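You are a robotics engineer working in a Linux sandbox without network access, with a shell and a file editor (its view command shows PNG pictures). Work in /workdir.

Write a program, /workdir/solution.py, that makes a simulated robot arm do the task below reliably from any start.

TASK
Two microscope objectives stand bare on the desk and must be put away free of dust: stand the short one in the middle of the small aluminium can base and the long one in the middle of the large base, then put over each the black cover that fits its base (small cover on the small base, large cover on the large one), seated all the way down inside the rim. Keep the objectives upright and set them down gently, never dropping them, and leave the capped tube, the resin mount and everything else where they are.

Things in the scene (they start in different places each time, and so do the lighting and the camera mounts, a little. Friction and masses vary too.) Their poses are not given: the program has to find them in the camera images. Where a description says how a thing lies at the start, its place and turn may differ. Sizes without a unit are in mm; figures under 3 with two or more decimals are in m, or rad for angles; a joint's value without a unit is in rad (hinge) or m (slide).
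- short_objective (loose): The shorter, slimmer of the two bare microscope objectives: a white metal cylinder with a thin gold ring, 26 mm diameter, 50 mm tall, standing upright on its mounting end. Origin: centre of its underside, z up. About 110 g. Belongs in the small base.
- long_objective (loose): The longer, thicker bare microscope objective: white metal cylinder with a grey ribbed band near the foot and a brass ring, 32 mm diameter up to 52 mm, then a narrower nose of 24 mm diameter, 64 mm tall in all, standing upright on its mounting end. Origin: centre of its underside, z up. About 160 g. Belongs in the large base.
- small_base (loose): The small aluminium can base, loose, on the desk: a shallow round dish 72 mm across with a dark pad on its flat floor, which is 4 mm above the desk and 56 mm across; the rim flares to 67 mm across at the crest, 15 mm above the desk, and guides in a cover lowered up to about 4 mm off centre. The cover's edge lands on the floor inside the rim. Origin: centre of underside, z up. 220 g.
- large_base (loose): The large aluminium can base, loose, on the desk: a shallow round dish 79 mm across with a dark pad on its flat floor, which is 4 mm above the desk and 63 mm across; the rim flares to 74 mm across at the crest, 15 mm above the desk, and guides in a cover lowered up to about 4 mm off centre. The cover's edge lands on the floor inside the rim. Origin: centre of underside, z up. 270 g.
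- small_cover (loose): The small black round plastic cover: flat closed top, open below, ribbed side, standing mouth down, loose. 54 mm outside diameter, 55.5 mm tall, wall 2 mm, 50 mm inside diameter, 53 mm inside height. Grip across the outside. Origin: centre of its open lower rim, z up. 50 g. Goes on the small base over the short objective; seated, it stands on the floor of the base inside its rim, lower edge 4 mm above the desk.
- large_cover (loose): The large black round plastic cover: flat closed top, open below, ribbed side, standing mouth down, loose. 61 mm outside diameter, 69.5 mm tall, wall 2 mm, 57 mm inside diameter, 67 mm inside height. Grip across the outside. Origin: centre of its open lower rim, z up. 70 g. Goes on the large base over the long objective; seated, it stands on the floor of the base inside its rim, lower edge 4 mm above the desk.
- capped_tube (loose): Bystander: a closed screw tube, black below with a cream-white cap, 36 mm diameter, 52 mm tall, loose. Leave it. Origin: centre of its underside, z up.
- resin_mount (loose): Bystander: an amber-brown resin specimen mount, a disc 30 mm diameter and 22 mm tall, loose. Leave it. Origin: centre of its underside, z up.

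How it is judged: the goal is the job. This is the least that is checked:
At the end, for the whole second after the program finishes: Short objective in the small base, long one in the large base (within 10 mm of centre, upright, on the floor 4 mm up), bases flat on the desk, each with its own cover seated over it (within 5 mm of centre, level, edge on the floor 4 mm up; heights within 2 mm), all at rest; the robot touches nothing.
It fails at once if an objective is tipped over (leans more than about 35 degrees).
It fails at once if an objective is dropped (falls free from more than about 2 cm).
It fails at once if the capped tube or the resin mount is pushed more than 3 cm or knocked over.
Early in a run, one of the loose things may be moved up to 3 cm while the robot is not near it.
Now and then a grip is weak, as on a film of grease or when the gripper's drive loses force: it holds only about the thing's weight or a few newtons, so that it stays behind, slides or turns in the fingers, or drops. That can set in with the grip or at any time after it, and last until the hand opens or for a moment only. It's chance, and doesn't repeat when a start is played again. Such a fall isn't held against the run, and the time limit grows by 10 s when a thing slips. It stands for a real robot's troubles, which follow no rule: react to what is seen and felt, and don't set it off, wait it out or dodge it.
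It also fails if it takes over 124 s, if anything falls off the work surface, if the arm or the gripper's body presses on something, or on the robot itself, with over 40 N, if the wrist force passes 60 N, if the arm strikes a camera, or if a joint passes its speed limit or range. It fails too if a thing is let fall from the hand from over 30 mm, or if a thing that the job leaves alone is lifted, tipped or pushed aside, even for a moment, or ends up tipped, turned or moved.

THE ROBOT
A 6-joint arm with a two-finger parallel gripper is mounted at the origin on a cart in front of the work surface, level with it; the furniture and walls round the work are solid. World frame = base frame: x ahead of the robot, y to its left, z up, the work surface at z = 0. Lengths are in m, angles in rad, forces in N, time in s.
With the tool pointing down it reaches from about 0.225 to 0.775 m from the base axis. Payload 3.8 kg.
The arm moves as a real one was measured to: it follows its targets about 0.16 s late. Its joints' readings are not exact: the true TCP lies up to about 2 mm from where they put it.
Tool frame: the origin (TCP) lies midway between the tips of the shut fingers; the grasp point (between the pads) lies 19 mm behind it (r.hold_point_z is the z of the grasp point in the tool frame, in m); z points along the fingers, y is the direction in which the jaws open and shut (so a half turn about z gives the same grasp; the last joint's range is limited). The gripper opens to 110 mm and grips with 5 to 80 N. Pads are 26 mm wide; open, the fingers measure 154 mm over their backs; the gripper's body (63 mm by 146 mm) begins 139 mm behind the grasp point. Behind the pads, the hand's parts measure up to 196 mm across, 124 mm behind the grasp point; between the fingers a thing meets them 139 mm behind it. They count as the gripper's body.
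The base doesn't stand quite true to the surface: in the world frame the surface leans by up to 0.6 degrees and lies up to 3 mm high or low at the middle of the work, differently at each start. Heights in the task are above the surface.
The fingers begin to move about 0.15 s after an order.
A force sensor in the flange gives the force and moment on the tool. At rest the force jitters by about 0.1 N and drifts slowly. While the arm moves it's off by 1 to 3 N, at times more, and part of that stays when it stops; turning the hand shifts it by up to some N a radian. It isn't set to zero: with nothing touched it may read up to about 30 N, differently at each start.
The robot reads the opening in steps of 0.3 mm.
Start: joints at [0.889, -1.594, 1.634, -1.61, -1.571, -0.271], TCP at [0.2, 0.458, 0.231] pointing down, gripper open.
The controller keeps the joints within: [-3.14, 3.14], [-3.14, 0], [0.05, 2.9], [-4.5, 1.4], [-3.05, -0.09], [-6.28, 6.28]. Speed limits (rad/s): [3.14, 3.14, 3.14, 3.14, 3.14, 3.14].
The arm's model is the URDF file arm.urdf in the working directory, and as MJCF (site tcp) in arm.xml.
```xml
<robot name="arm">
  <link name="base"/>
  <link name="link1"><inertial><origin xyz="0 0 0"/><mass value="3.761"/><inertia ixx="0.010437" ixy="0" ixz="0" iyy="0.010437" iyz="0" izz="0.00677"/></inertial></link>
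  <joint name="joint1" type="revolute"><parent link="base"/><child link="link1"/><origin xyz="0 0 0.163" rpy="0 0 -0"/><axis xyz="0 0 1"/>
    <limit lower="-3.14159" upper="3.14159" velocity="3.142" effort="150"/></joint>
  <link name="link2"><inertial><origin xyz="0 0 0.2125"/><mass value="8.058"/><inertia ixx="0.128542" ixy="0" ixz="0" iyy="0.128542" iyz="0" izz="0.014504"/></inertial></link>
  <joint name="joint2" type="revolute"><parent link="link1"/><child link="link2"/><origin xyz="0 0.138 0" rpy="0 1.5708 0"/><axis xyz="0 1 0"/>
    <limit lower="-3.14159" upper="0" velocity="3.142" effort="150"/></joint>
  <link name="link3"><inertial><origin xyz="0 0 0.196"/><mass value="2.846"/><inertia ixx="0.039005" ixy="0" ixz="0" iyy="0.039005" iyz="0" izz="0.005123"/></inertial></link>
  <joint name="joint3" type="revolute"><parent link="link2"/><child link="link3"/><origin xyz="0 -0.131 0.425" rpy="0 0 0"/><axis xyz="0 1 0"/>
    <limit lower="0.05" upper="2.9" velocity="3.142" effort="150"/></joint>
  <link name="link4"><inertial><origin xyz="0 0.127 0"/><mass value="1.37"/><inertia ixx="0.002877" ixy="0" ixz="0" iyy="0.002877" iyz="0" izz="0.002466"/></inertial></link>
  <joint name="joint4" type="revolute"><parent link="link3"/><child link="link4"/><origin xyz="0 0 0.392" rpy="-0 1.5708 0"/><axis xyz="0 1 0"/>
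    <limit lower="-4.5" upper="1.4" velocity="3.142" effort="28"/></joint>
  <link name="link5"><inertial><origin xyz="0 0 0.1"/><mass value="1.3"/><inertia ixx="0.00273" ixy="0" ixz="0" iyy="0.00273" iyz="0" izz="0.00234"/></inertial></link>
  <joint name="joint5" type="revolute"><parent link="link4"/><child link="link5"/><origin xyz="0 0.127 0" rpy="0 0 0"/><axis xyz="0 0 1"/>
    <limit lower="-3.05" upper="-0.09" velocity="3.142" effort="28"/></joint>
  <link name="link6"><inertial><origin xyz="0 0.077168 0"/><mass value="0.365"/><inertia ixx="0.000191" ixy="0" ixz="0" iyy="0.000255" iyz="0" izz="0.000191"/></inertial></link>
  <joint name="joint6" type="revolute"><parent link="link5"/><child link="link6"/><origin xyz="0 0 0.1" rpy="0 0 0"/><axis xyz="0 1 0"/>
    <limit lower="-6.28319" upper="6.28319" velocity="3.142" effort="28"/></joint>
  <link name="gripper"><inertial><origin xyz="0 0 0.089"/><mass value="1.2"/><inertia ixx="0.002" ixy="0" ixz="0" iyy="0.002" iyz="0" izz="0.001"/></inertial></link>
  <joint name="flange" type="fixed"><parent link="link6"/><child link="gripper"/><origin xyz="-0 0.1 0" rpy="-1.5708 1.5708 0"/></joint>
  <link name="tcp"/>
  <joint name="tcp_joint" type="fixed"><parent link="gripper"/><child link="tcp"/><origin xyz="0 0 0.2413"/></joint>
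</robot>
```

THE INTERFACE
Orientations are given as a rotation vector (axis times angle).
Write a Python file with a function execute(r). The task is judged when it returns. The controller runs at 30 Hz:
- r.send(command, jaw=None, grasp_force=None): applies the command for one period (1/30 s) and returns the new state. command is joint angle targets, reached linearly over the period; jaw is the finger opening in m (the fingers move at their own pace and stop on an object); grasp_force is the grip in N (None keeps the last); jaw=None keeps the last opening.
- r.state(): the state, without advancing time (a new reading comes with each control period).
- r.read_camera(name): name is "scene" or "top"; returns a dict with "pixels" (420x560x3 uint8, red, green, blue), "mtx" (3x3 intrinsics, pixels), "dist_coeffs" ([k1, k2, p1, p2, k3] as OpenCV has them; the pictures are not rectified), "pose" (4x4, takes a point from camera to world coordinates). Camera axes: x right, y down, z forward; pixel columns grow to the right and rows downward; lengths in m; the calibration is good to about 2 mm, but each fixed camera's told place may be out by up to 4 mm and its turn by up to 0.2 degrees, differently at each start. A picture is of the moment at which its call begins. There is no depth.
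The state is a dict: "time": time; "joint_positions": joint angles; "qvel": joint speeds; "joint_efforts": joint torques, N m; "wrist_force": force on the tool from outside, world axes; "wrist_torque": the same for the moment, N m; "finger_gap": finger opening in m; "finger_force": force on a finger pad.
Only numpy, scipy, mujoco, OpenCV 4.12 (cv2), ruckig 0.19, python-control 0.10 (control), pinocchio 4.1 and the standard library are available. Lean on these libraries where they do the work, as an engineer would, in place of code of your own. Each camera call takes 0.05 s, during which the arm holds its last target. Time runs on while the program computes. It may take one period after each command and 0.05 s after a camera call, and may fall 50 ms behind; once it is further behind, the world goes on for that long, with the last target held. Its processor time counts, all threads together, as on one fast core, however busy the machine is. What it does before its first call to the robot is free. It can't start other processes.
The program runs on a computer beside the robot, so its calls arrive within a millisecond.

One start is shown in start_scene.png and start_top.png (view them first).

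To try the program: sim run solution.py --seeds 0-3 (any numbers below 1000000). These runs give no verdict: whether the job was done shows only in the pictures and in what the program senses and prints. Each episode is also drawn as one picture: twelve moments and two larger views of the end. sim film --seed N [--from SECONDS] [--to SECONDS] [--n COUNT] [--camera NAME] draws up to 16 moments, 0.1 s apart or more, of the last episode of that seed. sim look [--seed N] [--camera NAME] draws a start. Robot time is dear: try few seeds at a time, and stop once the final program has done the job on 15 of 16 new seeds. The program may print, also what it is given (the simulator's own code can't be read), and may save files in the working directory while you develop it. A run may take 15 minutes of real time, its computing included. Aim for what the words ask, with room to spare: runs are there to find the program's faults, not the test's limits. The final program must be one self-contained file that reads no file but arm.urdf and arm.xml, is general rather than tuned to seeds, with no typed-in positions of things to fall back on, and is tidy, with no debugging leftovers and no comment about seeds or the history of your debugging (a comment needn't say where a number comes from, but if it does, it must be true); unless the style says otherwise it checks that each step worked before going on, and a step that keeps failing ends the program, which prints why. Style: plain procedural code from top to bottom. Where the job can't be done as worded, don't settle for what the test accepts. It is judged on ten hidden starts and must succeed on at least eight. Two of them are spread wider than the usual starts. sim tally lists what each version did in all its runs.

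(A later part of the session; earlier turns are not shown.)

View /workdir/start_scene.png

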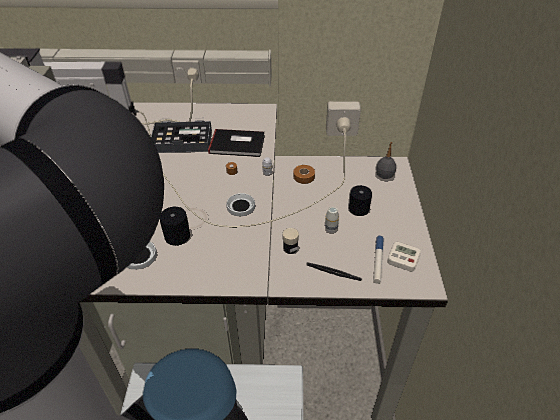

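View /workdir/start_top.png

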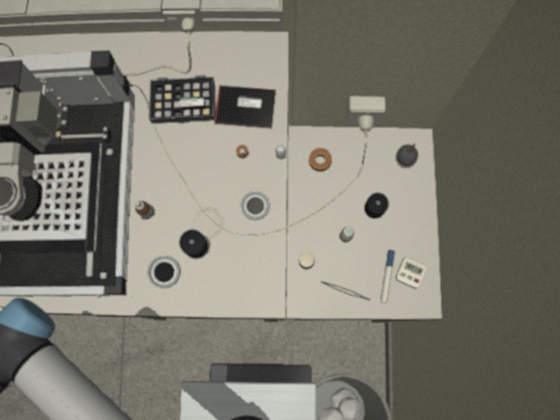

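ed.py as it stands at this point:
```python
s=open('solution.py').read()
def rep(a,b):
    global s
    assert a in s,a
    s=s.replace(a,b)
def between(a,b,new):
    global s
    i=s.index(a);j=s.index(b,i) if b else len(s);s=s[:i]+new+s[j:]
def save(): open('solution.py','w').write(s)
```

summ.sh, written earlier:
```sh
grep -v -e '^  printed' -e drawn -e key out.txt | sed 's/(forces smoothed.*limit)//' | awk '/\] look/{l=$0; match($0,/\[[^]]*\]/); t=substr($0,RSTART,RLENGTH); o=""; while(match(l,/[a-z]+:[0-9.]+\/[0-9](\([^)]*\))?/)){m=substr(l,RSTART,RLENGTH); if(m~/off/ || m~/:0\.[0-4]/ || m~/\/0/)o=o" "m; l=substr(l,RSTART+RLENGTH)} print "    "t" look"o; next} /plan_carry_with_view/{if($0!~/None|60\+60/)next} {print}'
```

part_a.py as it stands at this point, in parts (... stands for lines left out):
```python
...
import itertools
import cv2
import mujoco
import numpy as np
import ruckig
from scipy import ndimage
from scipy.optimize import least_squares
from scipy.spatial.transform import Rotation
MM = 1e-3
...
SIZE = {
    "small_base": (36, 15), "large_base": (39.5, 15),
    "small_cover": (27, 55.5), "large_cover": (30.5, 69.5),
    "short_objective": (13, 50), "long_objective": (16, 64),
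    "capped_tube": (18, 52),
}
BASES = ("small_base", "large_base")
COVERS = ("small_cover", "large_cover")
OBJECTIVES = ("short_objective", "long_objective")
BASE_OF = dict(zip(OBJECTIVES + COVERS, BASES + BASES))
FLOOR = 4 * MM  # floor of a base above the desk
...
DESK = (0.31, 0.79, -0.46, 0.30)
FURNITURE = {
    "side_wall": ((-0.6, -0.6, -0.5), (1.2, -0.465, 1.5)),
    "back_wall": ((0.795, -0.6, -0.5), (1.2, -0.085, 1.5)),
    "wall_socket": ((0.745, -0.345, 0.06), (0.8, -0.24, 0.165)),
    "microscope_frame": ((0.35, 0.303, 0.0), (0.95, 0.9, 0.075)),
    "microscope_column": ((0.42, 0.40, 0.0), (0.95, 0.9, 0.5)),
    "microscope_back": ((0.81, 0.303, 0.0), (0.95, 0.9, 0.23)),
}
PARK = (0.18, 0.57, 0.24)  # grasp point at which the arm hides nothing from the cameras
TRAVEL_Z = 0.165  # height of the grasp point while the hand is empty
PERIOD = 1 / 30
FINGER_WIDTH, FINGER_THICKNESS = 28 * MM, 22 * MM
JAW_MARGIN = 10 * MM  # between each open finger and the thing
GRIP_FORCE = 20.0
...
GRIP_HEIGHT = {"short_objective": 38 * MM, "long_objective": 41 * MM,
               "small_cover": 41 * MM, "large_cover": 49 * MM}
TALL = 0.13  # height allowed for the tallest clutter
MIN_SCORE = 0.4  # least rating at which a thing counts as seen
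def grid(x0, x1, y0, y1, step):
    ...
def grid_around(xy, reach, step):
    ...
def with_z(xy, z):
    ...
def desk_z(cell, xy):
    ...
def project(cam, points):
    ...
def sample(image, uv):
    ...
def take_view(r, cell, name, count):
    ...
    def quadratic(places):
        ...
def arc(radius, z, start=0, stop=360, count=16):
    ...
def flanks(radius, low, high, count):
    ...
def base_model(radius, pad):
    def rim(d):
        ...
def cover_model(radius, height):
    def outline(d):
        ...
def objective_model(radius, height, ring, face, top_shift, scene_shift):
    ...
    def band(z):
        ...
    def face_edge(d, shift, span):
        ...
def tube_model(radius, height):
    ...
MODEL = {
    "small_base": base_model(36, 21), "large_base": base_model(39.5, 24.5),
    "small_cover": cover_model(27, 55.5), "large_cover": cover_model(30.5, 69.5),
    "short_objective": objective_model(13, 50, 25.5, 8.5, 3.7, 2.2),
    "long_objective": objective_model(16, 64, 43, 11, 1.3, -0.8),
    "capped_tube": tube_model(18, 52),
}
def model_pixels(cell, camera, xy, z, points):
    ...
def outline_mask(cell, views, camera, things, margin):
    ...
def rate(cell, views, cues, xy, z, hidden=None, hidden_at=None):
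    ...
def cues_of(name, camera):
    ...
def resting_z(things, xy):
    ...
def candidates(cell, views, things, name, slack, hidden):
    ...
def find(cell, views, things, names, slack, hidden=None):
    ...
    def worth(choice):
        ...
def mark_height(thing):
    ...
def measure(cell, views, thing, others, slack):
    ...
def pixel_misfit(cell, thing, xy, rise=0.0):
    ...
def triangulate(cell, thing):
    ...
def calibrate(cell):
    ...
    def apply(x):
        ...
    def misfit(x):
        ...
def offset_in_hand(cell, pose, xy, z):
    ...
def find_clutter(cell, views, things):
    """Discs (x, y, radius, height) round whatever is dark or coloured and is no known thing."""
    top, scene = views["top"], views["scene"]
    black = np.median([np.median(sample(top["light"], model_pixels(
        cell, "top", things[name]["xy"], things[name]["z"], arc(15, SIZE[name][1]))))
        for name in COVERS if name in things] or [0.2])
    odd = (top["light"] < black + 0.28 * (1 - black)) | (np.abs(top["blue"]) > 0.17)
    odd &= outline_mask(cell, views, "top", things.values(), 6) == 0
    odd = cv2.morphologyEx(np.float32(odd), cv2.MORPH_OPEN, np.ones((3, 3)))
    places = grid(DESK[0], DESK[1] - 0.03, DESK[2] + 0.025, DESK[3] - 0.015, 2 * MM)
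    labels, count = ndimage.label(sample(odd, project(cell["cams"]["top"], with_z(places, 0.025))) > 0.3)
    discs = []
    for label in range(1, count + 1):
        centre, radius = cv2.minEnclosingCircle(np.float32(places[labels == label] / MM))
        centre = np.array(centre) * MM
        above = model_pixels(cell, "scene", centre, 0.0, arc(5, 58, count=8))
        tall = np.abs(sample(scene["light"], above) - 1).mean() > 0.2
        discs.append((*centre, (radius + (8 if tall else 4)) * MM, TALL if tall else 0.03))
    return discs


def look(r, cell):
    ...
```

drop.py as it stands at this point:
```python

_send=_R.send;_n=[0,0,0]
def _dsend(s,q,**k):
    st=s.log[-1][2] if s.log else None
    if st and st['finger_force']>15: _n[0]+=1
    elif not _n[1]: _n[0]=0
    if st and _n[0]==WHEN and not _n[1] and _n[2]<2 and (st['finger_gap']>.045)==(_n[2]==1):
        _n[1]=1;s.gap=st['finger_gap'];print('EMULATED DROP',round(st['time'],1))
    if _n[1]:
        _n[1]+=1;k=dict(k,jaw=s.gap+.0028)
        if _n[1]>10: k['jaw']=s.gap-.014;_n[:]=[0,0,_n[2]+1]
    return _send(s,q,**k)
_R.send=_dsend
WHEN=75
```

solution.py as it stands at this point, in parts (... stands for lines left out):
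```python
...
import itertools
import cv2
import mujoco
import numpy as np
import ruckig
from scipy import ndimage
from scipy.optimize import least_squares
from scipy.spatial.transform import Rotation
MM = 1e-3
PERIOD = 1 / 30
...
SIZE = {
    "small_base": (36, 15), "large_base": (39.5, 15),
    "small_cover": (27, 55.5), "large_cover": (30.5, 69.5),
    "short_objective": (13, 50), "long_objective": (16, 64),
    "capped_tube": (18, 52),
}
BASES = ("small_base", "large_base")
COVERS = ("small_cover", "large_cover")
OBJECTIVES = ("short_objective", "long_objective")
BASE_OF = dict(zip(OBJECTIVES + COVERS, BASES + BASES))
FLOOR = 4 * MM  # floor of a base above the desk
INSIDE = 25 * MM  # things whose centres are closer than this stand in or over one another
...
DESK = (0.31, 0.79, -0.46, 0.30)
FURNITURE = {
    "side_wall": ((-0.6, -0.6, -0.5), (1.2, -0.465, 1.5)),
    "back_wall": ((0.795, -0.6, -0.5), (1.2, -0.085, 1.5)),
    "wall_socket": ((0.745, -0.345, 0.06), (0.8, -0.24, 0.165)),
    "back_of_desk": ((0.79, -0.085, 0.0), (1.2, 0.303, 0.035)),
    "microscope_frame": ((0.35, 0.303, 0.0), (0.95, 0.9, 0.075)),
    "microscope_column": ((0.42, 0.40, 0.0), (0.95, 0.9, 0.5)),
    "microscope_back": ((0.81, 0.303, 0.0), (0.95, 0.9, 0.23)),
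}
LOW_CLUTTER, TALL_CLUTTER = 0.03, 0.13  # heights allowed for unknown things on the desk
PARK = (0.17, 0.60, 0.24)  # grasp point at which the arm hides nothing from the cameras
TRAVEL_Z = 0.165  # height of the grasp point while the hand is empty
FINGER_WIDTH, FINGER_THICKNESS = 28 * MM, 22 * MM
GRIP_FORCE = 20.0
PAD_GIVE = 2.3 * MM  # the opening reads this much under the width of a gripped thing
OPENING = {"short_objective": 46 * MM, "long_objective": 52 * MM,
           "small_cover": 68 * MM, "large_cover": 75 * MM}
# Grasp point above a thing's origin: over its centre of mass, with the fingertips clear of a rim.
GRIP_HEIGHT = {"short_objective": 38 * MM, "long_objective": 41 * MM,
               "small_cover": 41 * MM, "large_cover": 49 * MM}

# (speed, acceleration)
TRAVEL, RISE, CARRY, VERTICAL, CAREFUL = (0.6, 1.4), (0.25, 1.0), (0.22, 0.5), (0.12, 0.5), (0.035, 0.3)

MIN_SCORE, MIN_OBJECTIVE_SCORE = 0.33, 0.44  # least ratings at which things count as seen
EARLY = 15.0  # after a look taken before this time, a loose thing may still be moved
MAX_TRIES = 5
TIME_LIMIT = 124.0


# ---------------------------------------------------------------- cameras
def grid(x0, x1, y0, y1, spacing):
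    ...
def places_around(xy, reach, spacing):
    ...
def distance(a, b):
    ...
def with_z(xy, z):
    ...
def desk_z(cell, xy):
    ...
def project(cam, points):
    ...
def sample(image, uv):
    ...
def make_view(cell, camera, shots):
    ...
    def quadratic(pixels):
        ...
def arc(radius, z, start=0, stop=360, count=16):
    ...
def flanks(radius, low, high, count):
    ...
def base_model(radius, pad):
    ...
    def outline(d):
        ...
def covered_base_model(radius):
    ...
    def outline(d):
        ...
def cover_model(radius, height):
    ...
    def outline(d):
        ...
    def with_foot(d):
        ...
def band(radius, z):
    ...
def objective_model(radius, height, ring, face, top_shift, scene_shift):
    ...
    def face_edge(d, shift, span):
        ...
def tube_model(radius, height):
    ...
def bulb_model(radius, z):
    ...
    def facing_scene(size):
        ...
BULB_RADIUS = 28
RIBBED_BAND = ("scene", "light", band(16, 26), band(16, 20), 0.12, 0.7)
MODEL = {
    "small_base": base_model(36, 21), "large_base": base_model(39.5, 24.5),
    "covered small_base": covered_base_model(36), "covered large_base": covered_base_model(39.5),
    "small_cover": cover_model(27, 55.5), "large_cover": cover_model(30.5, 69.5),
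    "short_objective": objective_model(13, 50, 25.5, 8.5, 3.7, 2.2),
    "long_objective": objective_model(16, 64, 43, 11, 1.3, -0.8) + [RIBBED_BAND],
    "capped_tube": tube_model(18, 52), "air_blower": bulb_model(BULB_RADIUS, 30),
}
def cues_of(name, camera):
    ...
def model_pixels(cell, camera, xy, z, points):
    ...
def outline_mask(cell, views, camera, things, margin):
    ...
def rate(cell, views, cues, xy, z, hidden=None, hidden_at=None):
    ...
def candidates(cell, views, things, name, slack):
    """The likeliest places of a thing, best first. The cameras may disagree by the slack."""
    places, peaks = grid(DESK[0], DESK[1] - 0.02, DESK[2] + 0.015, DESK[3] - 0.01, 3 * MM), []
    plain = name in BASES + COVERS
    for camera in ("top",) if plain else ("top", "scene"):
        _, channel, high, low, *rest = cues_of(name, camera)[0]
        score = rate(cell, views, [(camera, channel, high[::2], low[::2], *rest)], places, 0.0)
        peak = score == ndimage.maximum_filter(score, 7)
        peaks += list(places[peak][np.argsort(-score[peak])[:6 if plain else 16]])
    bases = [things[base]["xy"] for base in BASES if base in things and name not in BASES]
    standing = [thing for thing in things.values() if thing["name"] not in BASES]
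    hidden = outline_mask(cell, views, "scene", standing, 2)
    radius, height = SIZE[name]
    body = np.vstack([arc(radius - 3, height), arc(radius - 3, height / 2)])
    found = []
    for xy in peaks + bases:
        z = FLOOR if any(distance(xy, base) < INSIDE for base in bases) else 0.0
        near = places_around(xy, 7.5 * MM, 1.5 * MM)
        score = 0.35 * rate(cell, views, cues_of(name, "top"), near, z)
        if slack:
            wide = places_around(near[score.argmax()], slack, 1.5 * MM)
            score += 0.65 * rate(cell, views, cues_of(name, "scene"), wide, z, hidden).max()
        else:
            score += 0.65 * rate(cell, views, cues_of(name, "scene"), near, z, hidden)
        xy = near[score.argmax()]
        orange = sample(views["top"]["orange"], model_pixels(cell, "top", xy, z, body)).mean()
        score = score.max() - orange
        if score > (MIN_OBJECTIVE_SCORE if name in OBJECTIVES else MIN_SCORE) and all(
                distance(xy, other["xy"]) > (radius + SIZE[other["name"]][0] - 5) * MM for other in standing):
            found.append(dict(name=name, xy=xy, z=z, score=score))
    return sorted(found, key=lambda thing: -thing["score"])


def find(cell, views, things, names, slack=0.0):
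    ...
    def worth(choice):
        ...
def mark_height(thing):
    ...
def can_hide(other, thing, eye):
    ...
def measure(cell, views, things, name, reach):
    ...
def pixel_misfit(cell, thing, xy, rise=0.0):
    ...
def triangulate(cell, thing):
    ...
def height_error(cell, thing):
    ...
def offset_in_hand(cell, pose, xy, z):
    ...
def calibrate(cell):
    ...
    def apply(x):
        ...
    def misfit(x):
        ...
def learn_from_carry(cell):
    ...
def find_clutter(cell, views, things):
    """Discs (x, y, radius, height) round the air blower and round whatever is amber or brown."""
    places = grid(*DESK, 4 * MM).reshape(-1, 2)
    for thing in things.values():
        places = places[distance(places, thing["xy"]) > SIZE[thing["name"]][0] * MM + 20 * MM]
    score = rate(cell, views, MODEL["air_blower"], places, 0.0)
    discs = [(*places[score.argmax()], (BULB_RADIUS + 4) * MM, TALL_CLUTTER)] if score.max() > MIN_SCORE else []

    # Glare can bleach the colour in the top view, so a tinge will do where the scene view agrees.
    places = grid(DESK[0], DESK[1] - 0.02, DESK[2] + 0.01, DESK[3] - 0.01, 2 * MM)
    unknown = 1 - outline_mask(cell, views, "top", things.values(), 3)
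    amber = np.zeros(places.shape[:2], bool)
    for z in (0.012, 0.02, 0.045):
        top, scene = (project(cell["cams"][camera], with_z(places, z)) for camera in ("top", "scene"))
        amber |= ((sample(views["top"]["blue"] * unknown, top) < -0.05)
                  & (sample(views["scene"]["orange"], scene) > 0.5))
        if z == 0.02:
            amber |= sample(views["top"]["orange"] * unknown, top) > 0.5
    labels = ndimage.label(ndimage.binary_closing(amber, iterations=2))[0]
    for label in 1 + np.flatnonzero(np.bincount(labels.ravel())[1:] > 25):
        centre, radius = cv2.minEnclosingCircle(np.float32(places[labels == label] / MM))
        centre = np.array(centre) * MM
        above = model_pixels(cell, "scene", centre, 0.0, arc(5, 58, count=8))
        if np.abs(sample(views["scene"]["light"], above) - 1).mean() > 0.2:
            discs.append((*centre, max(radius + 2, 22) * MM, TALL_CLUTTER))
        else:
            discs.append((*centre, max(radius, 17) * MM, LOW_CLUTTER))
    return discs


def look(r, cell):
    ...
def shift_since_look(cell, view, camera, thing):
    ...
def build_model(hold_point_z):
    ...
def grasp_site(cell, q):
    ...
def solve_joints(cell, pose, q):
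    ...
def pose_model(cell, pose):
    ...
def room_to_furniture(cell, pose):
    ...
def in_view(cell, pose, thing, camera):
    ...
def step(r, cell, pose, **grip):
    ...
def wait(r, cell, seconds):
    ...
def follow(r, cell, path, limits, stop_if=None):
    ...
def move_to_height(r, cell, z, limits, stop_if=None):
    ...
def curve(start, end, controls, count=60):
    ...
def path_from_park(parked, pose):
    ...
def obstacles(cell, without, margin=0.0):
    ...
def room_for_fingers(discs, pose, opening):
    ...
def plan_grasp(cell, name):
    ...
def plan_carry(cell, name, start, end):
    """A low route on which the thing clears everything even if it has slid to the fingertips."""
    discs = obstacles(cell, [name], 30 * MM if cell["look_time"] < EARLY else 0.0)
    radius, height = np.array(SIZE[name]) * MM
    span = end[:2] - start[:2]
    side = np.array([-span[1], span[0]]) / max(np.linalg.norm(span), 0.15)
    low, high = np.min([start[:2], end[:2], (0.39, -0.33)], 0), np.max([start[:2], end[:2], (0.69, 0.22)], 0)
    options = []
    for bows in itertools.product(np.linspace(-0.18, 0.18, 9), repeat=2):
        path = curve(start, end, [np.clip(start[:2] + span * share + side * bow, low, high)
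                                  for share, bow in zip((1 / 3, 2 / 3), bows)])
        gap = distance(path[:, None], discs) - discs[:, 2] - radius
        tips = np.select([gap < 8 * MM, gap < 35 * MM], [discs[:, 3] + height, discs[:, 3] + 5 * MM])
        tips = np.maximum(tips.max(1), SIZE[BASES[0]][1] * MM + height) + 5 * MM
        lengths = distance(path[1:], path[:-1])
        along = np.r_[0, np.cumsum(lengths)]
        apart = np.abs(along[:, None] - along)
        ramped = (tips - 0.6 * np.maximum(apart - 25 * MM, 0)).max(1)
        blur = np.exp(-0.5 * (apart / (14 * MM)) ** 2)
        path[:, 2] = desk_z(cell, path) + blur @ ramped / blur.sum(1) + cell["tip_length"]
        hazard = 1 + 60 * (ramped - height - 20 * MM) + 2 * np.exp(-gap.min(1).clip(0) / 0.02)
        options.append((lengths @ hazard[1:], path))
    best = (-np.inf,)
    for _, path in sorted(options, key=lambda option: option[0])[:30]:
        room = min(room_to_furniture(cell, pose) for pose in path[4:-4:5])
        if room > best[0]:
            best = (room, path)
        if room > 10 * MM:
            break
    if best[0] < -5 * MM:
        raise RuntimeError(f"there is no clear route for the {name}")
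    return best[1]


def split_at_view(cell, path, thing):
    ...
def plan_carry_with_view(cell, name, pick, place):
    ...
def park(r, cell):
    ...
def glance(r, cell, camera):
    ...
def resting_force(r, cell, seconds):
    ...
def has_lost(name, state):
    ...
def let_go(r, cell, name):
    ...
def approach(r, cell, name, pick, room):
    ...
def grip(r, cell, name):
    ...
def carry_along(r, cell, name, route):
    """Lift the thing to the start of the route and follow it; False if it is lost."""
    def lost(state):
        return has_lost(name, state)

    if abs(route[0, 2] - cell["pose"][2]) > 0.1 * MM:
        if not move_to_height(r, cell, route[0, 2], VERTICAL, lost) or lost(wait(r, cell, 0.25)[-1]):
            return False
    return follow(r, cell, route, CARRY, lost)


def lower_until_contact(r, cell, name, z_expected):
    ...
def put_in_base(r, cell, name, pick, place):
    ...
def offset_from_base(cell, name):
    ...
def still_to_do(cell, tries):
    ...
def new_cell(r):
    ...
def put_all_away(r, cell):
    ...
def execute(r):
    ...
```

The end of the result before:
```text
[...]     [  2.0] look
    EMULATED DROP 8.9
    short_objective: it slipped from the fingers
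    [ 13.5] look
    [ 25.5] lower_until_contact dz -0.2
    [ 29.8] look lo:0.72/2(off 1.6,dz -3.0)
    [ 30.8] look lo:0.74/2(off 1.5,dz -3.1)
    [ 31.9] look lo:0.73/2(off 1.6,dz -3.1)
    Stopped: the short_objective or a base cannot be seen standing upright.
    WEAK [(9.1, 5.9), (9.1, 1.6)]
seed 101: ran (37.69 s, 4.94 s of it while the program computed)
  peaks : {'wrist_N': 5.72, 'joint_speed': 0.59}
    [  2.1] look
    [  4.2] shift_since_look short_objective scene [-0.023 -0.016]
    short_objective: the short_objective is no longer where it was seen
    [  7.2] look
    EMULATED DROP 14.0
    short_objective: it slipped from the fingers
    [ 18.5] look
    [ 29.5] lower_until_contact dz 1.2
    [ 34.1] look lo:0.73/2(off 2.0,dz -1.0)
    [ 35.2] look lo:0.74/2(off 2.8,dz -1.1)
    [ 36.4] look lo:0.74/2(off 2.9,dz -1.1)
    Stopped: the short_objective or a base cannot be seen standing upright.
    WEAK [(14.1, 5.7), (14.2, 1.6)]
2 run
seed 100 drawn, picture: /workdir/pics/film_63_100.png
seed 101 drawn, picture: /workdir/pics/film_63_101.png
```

```bash
cd /workdir; sim film --seed 100 --from 8.8 --to 10.3 --n 16;  mv data/r_*.pkl /tmp/; ls /tmp/r_*
```

View /workdir/pics/film_63_101.png

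View /workdir/pics/film_63_100.png

```text
picture: /workdir/pics/part_1_100.png
/tmp/r_23625571.pkl
/tmp/r_24371011.pkl
```

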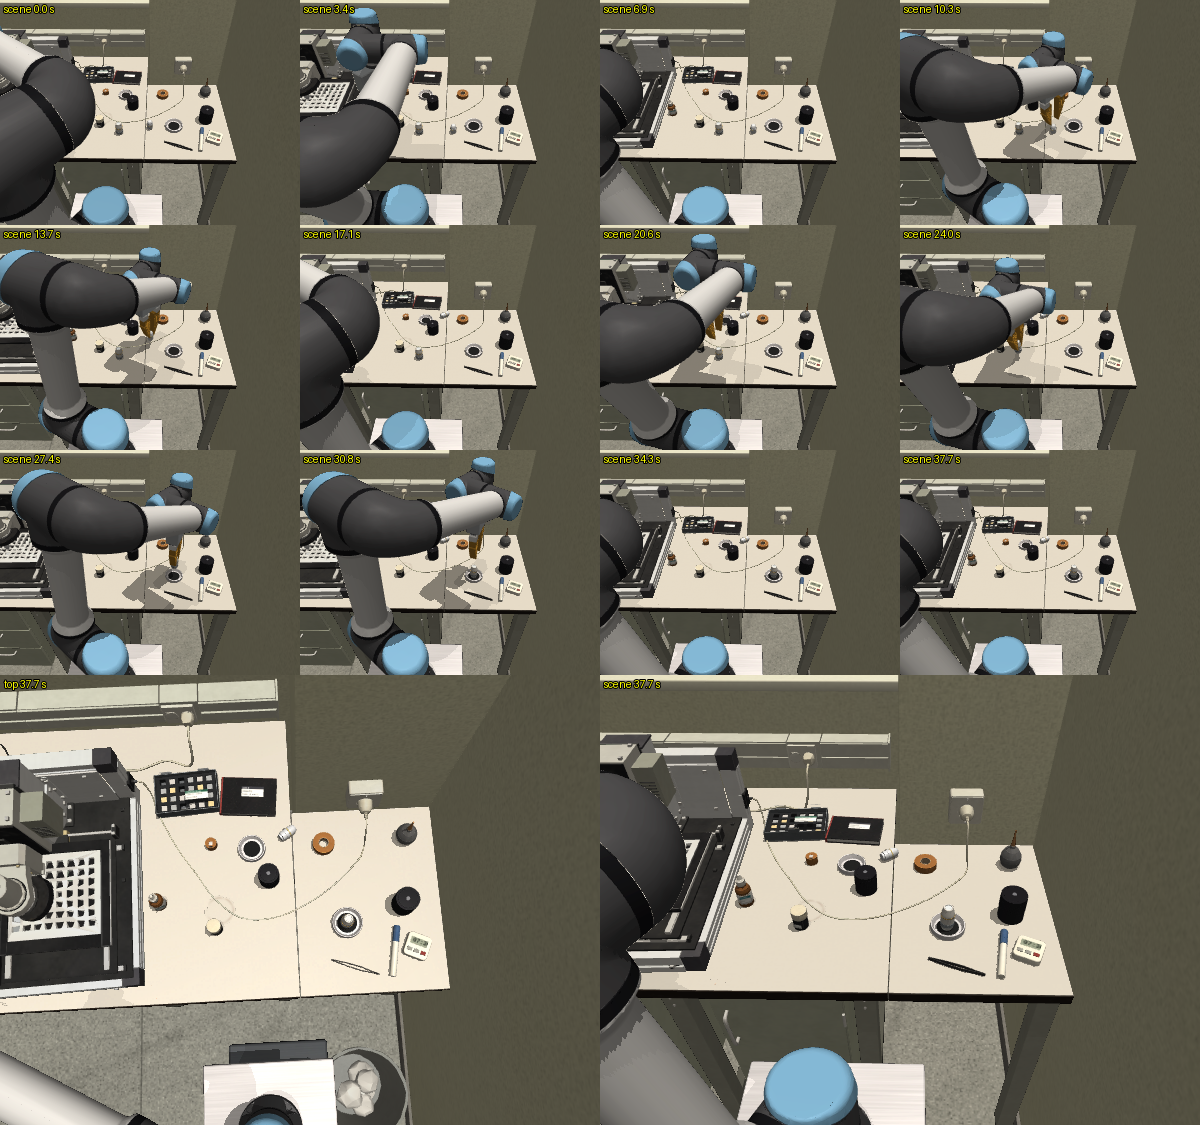

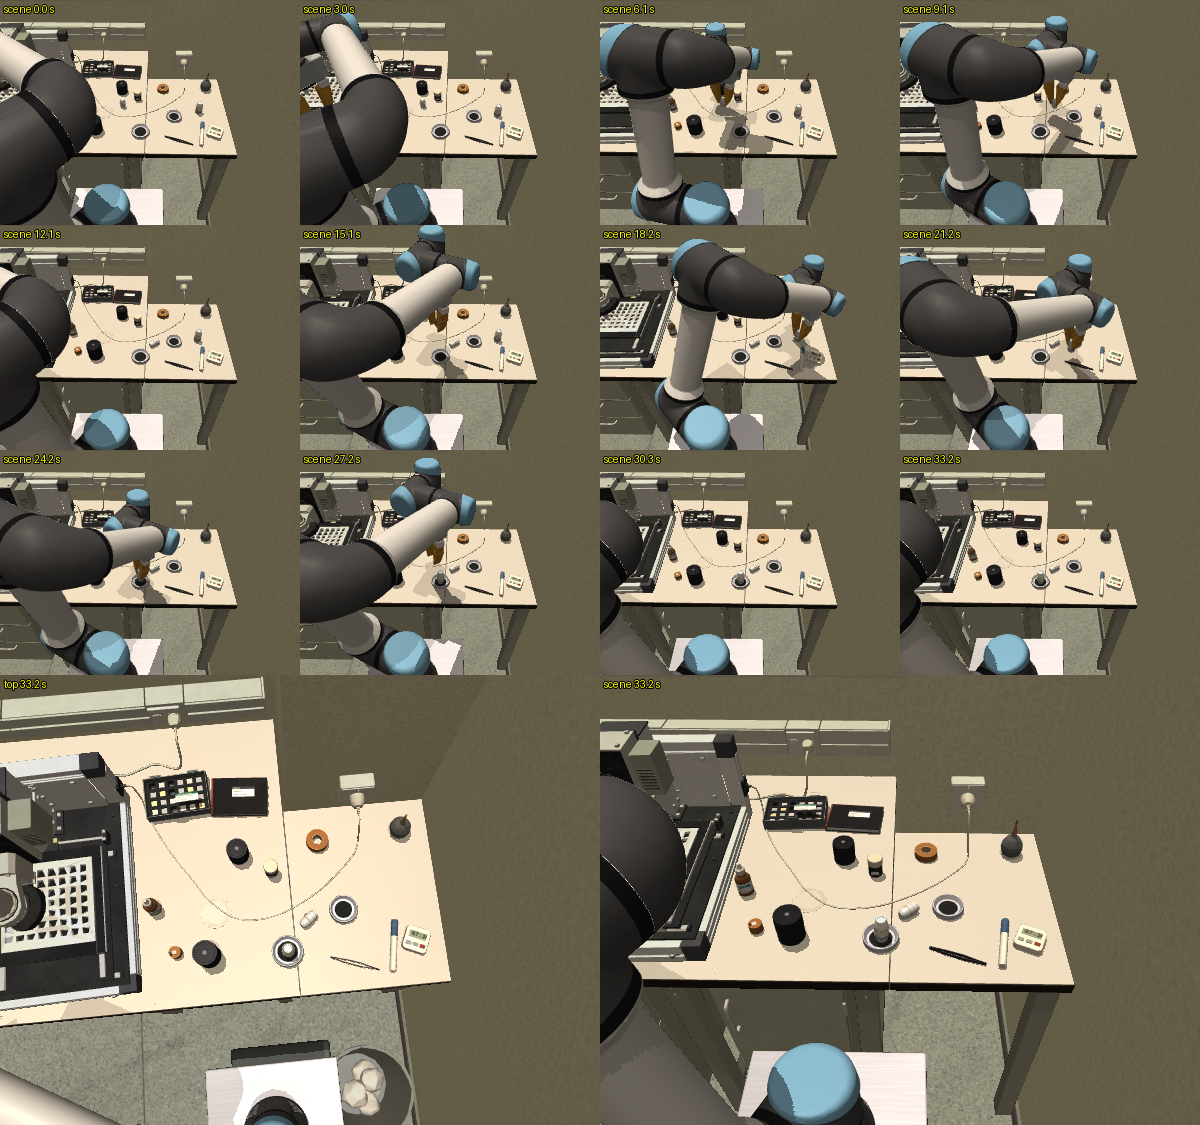

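View /workdir/pics/part_1_100.png

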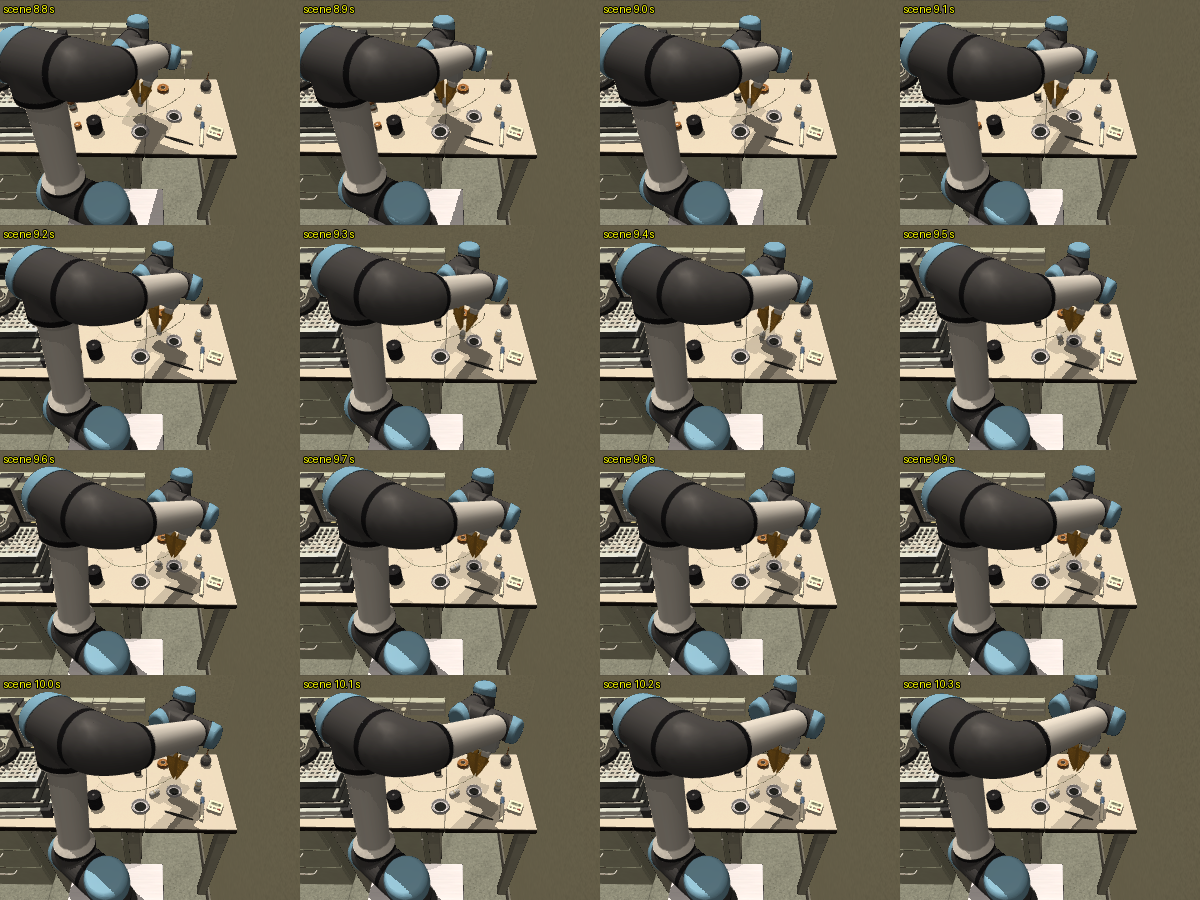

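```bash
cd /workdir; python3 - <<'E'
from ed import *
rep('''# (speed, acceleration)
TRAVEL, RISE, CARRY, VERTICAL, CAREFUL = (0.6, 1.4), (0.25, 1.0), (0.22, 0.5), (0.12, 0.5), (0.035, 0.3)
''','''# (speed, acceleration); things are carried slowly, so that one that slips is likely to land upright.
TRAVEL, RISE, VERTICAL, CAREFUL = (0.6, 1.4), (0.25, 1.0), (0.12, 0.5), (0.035, 0.3)
CARRY_OBJECTIVE, CARRY_COVER = (0.11, 0.4), (0.17, 0.5)
''')
rep('follow(r, cell, route, CARRY, lost)','follow(r, cell, route, CARRY_COVER if name in COVERS else CARRY_OBJECTIVE, lost)')
save()
E
cat solution.py wrap.py drop.py > dev2.py; sim run dev2.py --seeds 100-102 > out.txt; bash summ.sh; grep drawn out.txt; rm -f data/r_*
```

```text
seed 100: ran (34.78 s, 4.33 s of it while the program computed)
  peaks : {'wrist_N': 8.3, 'joint_speed': 0.53}
    [  2.1] look
    EMULATED DROP 9.0
    short_objective: it slipped from the fingers
    [ 13.5] look
    [ 26.7] lower_until_contact dz -0.2
    [ 31.0] look lo:0.72/2(off 1.3,dz -3.0)
    [ 32.2] look lo:0.73/2(off 1.4,dz -3.1)
    [ 33.5] look lo:0.73/2(off 1.7,dz -3.1)
    Stopped: the short_objective or a base cannot be seen standing upright.
    WEAK [(9.2, 5.9)]
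seed 101: ran (38.47 s, 4.95 s of it while the program computed)
  peaks : {'wrist_N': 5.72, 'joint_speed': 0.59}
    [  2.1] look
    [  4.3] shift_since_look short_objective scene [-0.023 -0.016]
    short_objective: the short_objective is no longer where it was seen
    [  7.3] look
    EMULATED DROP 14.0
    short_objective: it slipped from the fingers
    [ 18.6] look
    [ 30.3] lower_until_contact dz 1.2
    [ 34.9] look lo:0.73/2(off 2.2,dz -1.2)
    [ 36.0] look lo:0.72/2(off 3.0,dz -1.4)
    [ 37.2] look lo:0.72/2(off 3.0,dz -1.3)
    Stopped: the short_objective or a base cannot be seen standing upright.
    WEAK [(14.2, 5.7)]
seed 102: stopped at 134.01 s: out of time (134.01 s, 6.96 s of it while the program computed)
  peaks : {'wrist_N': 39.32, 'joint_speed': 0.62}
    [  2.1] look
    short_objective: the grip is weak (5.9 N)
    EMULATED DROP 11.0
    [ 12.1] shift_since_look small_base scene [-0.021 -0.004]
    [ 15.2] lower_until_contact dz -0.2
    [ 19.5] look so:0.72/2(off 4.6,dz -4.1)
    [ 24.4] plan_carry_with_view short_objective [ 0.414 -0.088  0.041 -0.524 -0.   ] [ 0.411 -0.091  0.041 -0.524 -0.   ] None 60+1
    [ 28.2] lower_until_contact dz -0.2
    [ 32.6] look so:0.74/2(off 1.7,dz -4.8)
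    [ 43.9] lower_until_contact dz -0.1
    [ 48.2] look so:0.74/2(off 1.8,dz -5.1) lo:0.71/2(off 1.7,dz 0.4)
    EMULATED DROP 55.7
    small_cover: it slipped from the fingers
    [ 60.0] look sc:0.41/2 so:0.74/2(off 1.8,dz -5.0) lo:0.69/2(off 1.9,dz 0.4)
    [ 69.2] lower_until_contact dz 47.2
    [ 75.5] lower_until_contact dz -2.2
    small_cover: it touched something 47 mm too high and was taken back
    [ 79.6] look sc:0.40/2 so:0.74/2(off 1.8,dz -5.0) lo:0.69/2(off 1.9,dz 0.6)
    [ 88.5] lower_until_contact dz 48.5
    [ 94.6] lower_until_contact dz -0.6
    small_cover: it touched something 49 mm too high and was taken back
    [ 98.8] look sc:0.42/2 so:0.74/2(off 1.8,dz -5.1) lo:0.69/2(off 1.9,dz 0.4)
    [107.7] lower_until_contact dz 48.5
    [113.8] lower_until_contact dz -0.6
    small_cover: it touched something 49 mm too high and was taken back
    [117.9] look sc:0.41/2 so:0.74/2(off 1.7,dz -5.2) lo:0.69/2(off 2.0,dz 0.3)
    [126.8] lower_until_contact dz 48.5
    [132.9] lower_until_contact dz -0.6
    small_cover: it touched something 49 mm too high and was taken back
    WEAK [(7.0, 11.0), (7.1, 7.0), (11.2, 9.5), (11.2, 4.0)]
3 run
seed 100 drawn, picture: /workdir/pics/film_66_100.png
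seed 101 drawn, picture: /workdir/pics/film_66_101.png
seed 102 drawn, picture: /workdir/pics/film_66_102.png
```

```bash
cd /workdir; sim film --seed 102 --from 55.7 --to 57.2 --n 16; sim film --seed 100 --from 9.1 --to 10.0 --n 9 --camera scene
```

View /workdir/pics/film_66_102.png

```text
picture: /workdir/pics/part_2_102.png
picture: /workdir/pics/part_3_100.png
```

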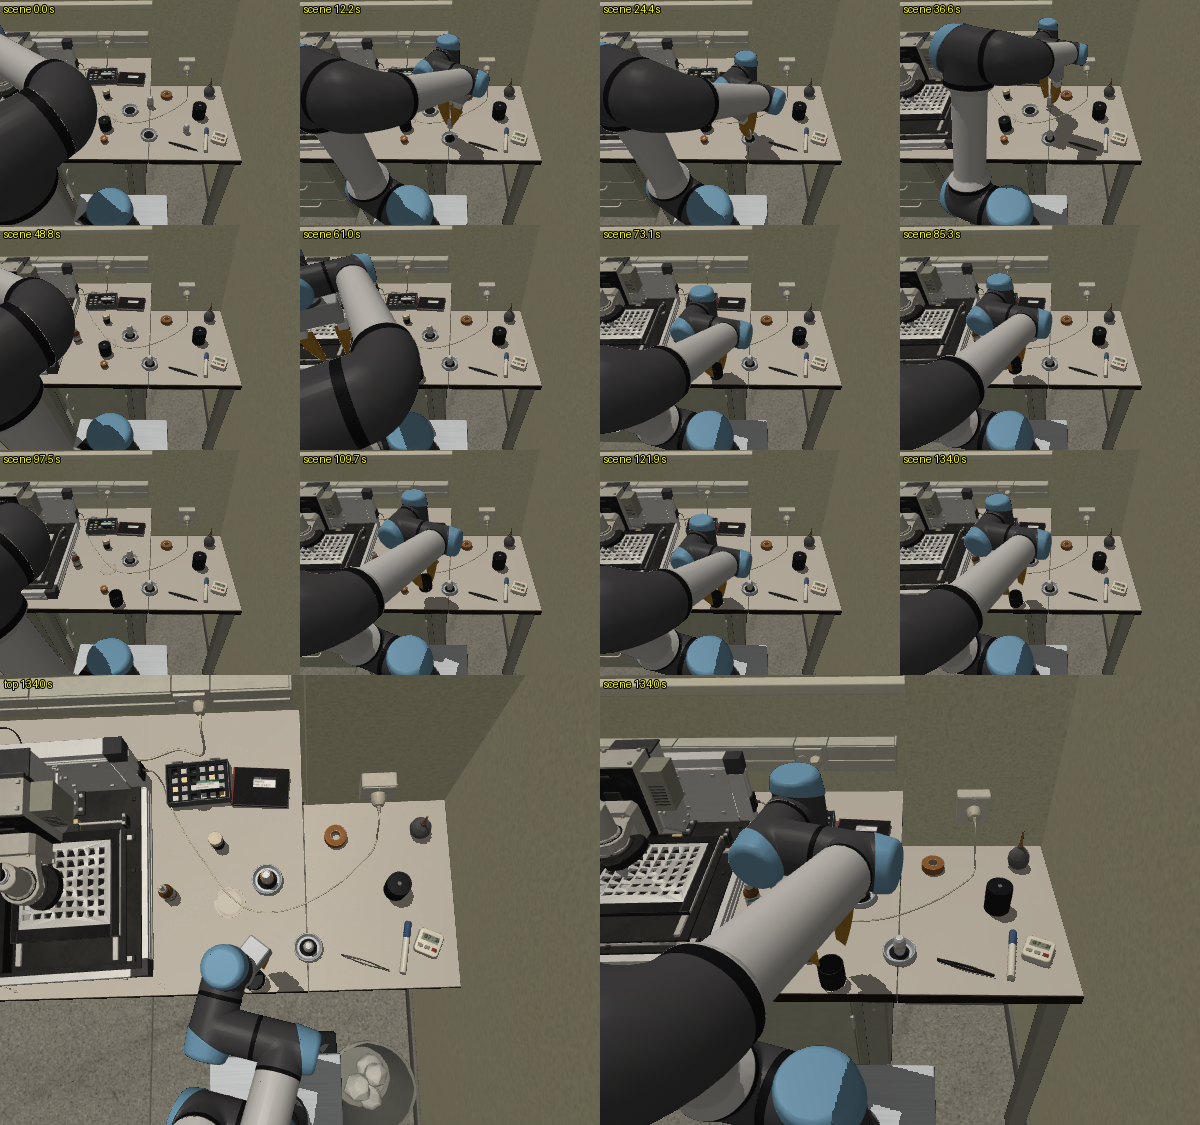

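View /workdir/pics/part_2_102.png

View /workdir/pics/part_3_100.png

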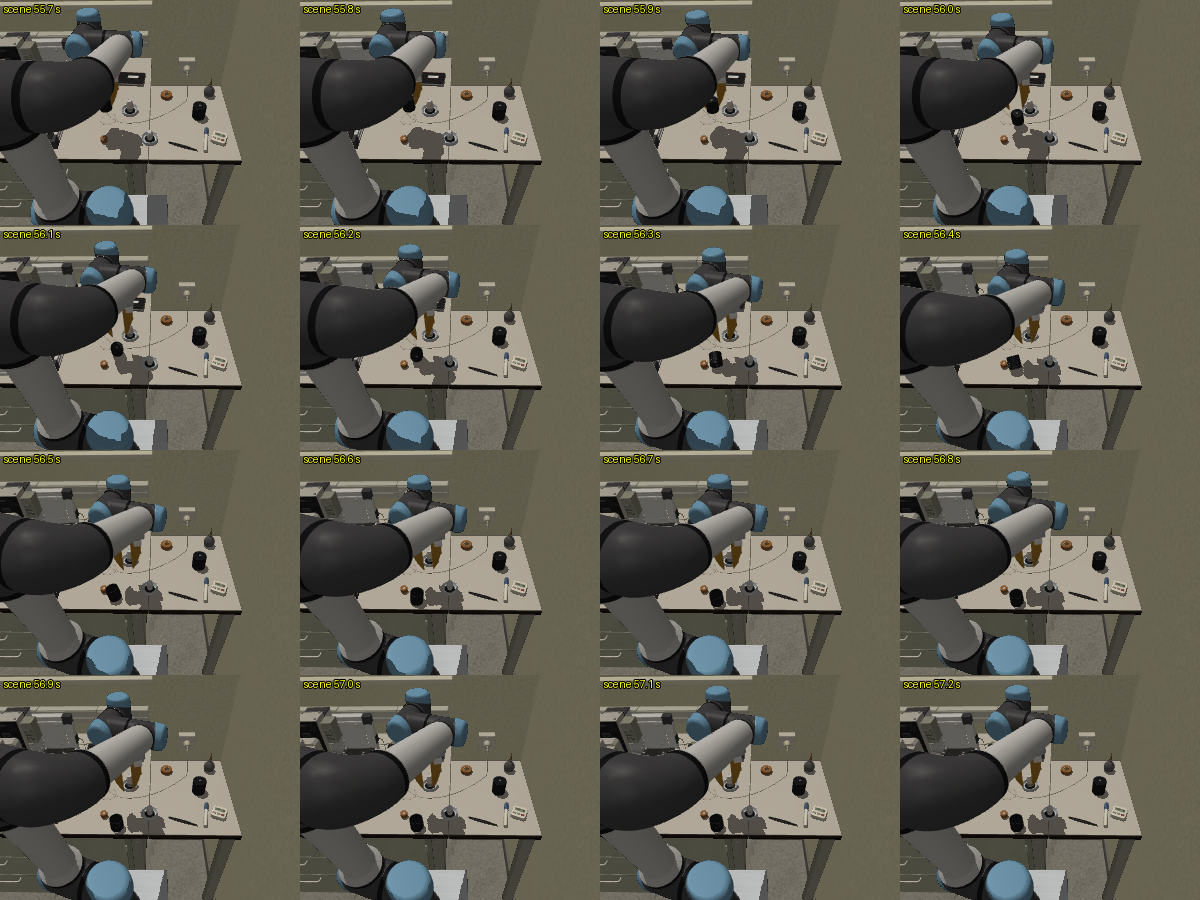

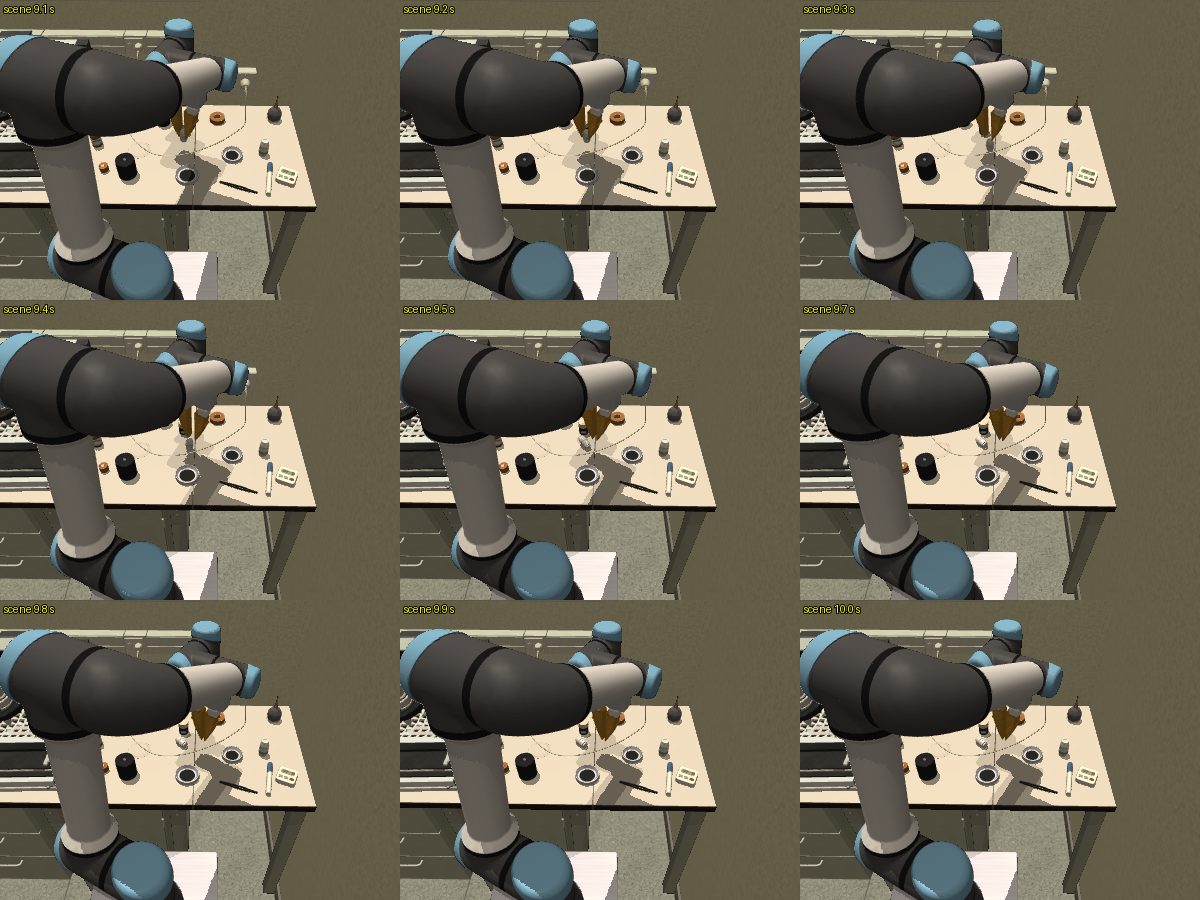

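```bash
cd /workdir; python3 - <<'E'
from ed import *
rep('MIN_SCORE, MIN_OBJECTIVE_SCORE = 0.33, 0.44  # least ratings at which things count as seen','''# Least ratings at which things count as seen; a cover that is not mouth down falls short.
MIN_SCORE = {**dict.fromkeys(BASES + ("capped_tube", "air_blower"), 0.33),
             **dict.fromkeys(OBJECTIVES, 0.44), **dict.fromkeys(COVERS, 0.52)}''')
rep('(MIN_OBJECTIVE_SCORE if name in OBJECTIVES else MIN_SCORE)','MIN_SCORE[name]')
rep('''    discs = [(*places[score.argmax()], (BULB_RADIUS + 4) * MM, TALL_CLUTTER)] if score.max() > MIN_SCORE else []
''','''    discs = []
    if score.max() > MIN_SCORE["air_blower"]:
        discs.append((*places[score.argmax()], (BULB_RADIUS + 4) * MM, TALL_CLUTTER))
''')
rep('''    """A low route on which the thing clears everything even if it has slid to the fingertips."""
    discs = obstacles(cell, [name], 30 * MM if cell["look_time"] < EARLY else 0.0)
''','''    """A route round or over the other things, clearing them even if this one slides to the fingertips.

    Over bare desk and its own base the fingertips are just higher than the thing stands, so if
    it slips they guide it nearly all the way down.
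    """
    discs = obstacles(cell, [name, BASE_OF[name]], 30 * MM if cell["look_time"] < EARLY else 0.0)
''')
rep('tips = np.maximum(tips.max(1), SIZE[BASES[0]][1] * MM + height) + 5 * MM','tips = np.maximum(tips.max(1), height) + 5 * MM')
rep('(ramped - height - 20 * MM)','(ramped - height - 5 * MM)')
rep('(0.11, 0.4), (0.17, 0.5)','(0.13, 0.4), (0.18, 0.5)')
save()
d=open('drop.py').read()
d=d.replace("k=dict(k,jaw=s.gap+.0028)","k=dict(k,jaw=s.gap+.0012+_n[1]*.00008)").replace("if _n[1]>10:","if _n[1]>12 and st['finger_force']==0 or _n[1]>40:").replace("WHEN=75","WHEN=50")
open('drop.py','w').write(d)
E
cat solution.py wrap.py drop.py > dev2.py; sim run dev2.py --seeds 100-102 > out.txt; bash summ.sh; grep drawn out.txt; rm -f data/r_*
```

```text
seed 100: ran (35.14 s, 4.22 s of it while the program computed)
  peaks : {'wrist_N': 6.68, 'joint_speed': 0.53}
    [  2.1] look
    EMULATED DROP 8.2
    short_objective: it slipped from the fingers
    [ 13.2] look
    long_objective: the grip is weak (11.2 N)
    [ 27.2] lower_until_contact dz -0.2
    [ 31.5] look lo:0.71/2(off 1.5,dz -3.2)
    [ 32.6] look lo:0.73/2(off 1.3,dz -3.2)
    [ 33.8] look lo:0.72/2(off 1.6,dz -3.2)
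    Stopped: the short_objective or a base cannot be seen standing upright.
    WEAK [(8.4, 8.8), (8.4, 5.6), (18.3, 14.7), (18.3, 12.0)]
seed 101: ran (96.24 s, 6.19 s of it while the program computed)
  peaks : {'wrist_N': 10.1, 'joint_speed': 0.6}
    [  2.1] look
    [  4.3] shift_since_look short_objective scene [-0.023 -0.016]
    short_objective: the short_objective is no longer where it was seen
    [  7.2] look
    EMULATED DROP 13.1
    short_objective: it slipped from the fingers
    [ 18.1] look
    [ 29.2] lower_until_contact dz 1.4
    [ 33.6] look so:0.69/2(off 1.8,dz 1.0)
    [ 45.4] lower_until_contact dz 1.4
    [ 50.0] look so:0.69/2(off 1.6,dz 1.3) lo:0.70/2(off 2.3,dz 0.0)
    [ 54.8] plan_carry_with_view small_cover [ 0.614 -0.021  0.04   2.618  0.   ] [0.697 0.022 0.045 2.618 0.   ] top 60+60
    EMULATED DROP 56.0
    small_cover: it slipped from the fingers
    [ 61.0] look so:0.69/2(off 1.3,dz 1.3) lo:0.72/2(off 2.3,dz 0.0)
    [ 73.5] lower_until_contact dz -0.1
    [ 77.7] look sc:0.74/2(off 1.2,dz -1.1) lo:0.70/2(off 2.2,dz -0.1)
    [ 90.6] lower_until_contact dz -0.7
    [ 94.9] look sc:0.74/2(off 1.2,dz -1.2) lc:0.81/2(off 2.1,dz -0.5)
    Both objectives are in their bases and covered.
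    WEAK [(13.3, 9.1), (13.3, 5.4), (56.2, 9.4), (56.2, 4.7)]
seed 102: ran (75.64 s, 6.31 s of it while the program computed)
  peaks : {'wrist_N': 10.91, 'joint_speed': 0.59}
    [  2.2] look
    EMULATED DROP 8.6
    short_objective: it slipped from the fingers
    [ 13.4] look
    short_objective: the grip is weak (2.8 N)
    [ 25.2] lower_until_contact dz -0.2
    [ 29.6] look so:0.75/2(off 4.6,dz -3.3)
    [ 39.2] lower_until_contact dz 5.6
    [ 43.5] look so:0.75/2(off 4.6,dz -3.3) lo:0.72/2(off 2.7,dz -2.4)
    EMULATED DROP 49.8
    small_cover: it slipped from the fingers
    [ 54.5] look so:0.75/2(off 4.6,dz -3.3) lo:0.72/2(off 2.6,dz -2.6)
    [ 68.2] lower_until_contact dz -0.1
    [ 72.3] look lc:0.81/2(off 0.9,dz -0.5) so:0.75/2(off 4.6,dz -3.4)
    [ 73.3] look lc:0.80/2(off 1.0,dz -0.5) so:0.74/2(off 4.7,dz -3.2)
    [ 74.3] look lc:0.80/2(off 0.8,dz -0.4) so:0.75/2(off 4.6,dz -3.3)
    Stopped: the small_cover or a base cannot be seen standing upright.
    WEAK [(8.8, 8.9), (8.8, 5.7), (18.2, 10.8), (18.3, 4.1), (49.9, 12.9), (50.0, 7.9)]
3 run
seed 100 drawn, picture: /workdir/pics/film_69_100.png
seed 101 drawn, picture: /workdir/pics/film_69_101.png
seed 102 drawn, picture: /workdir/pics/film_69_102.png
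```

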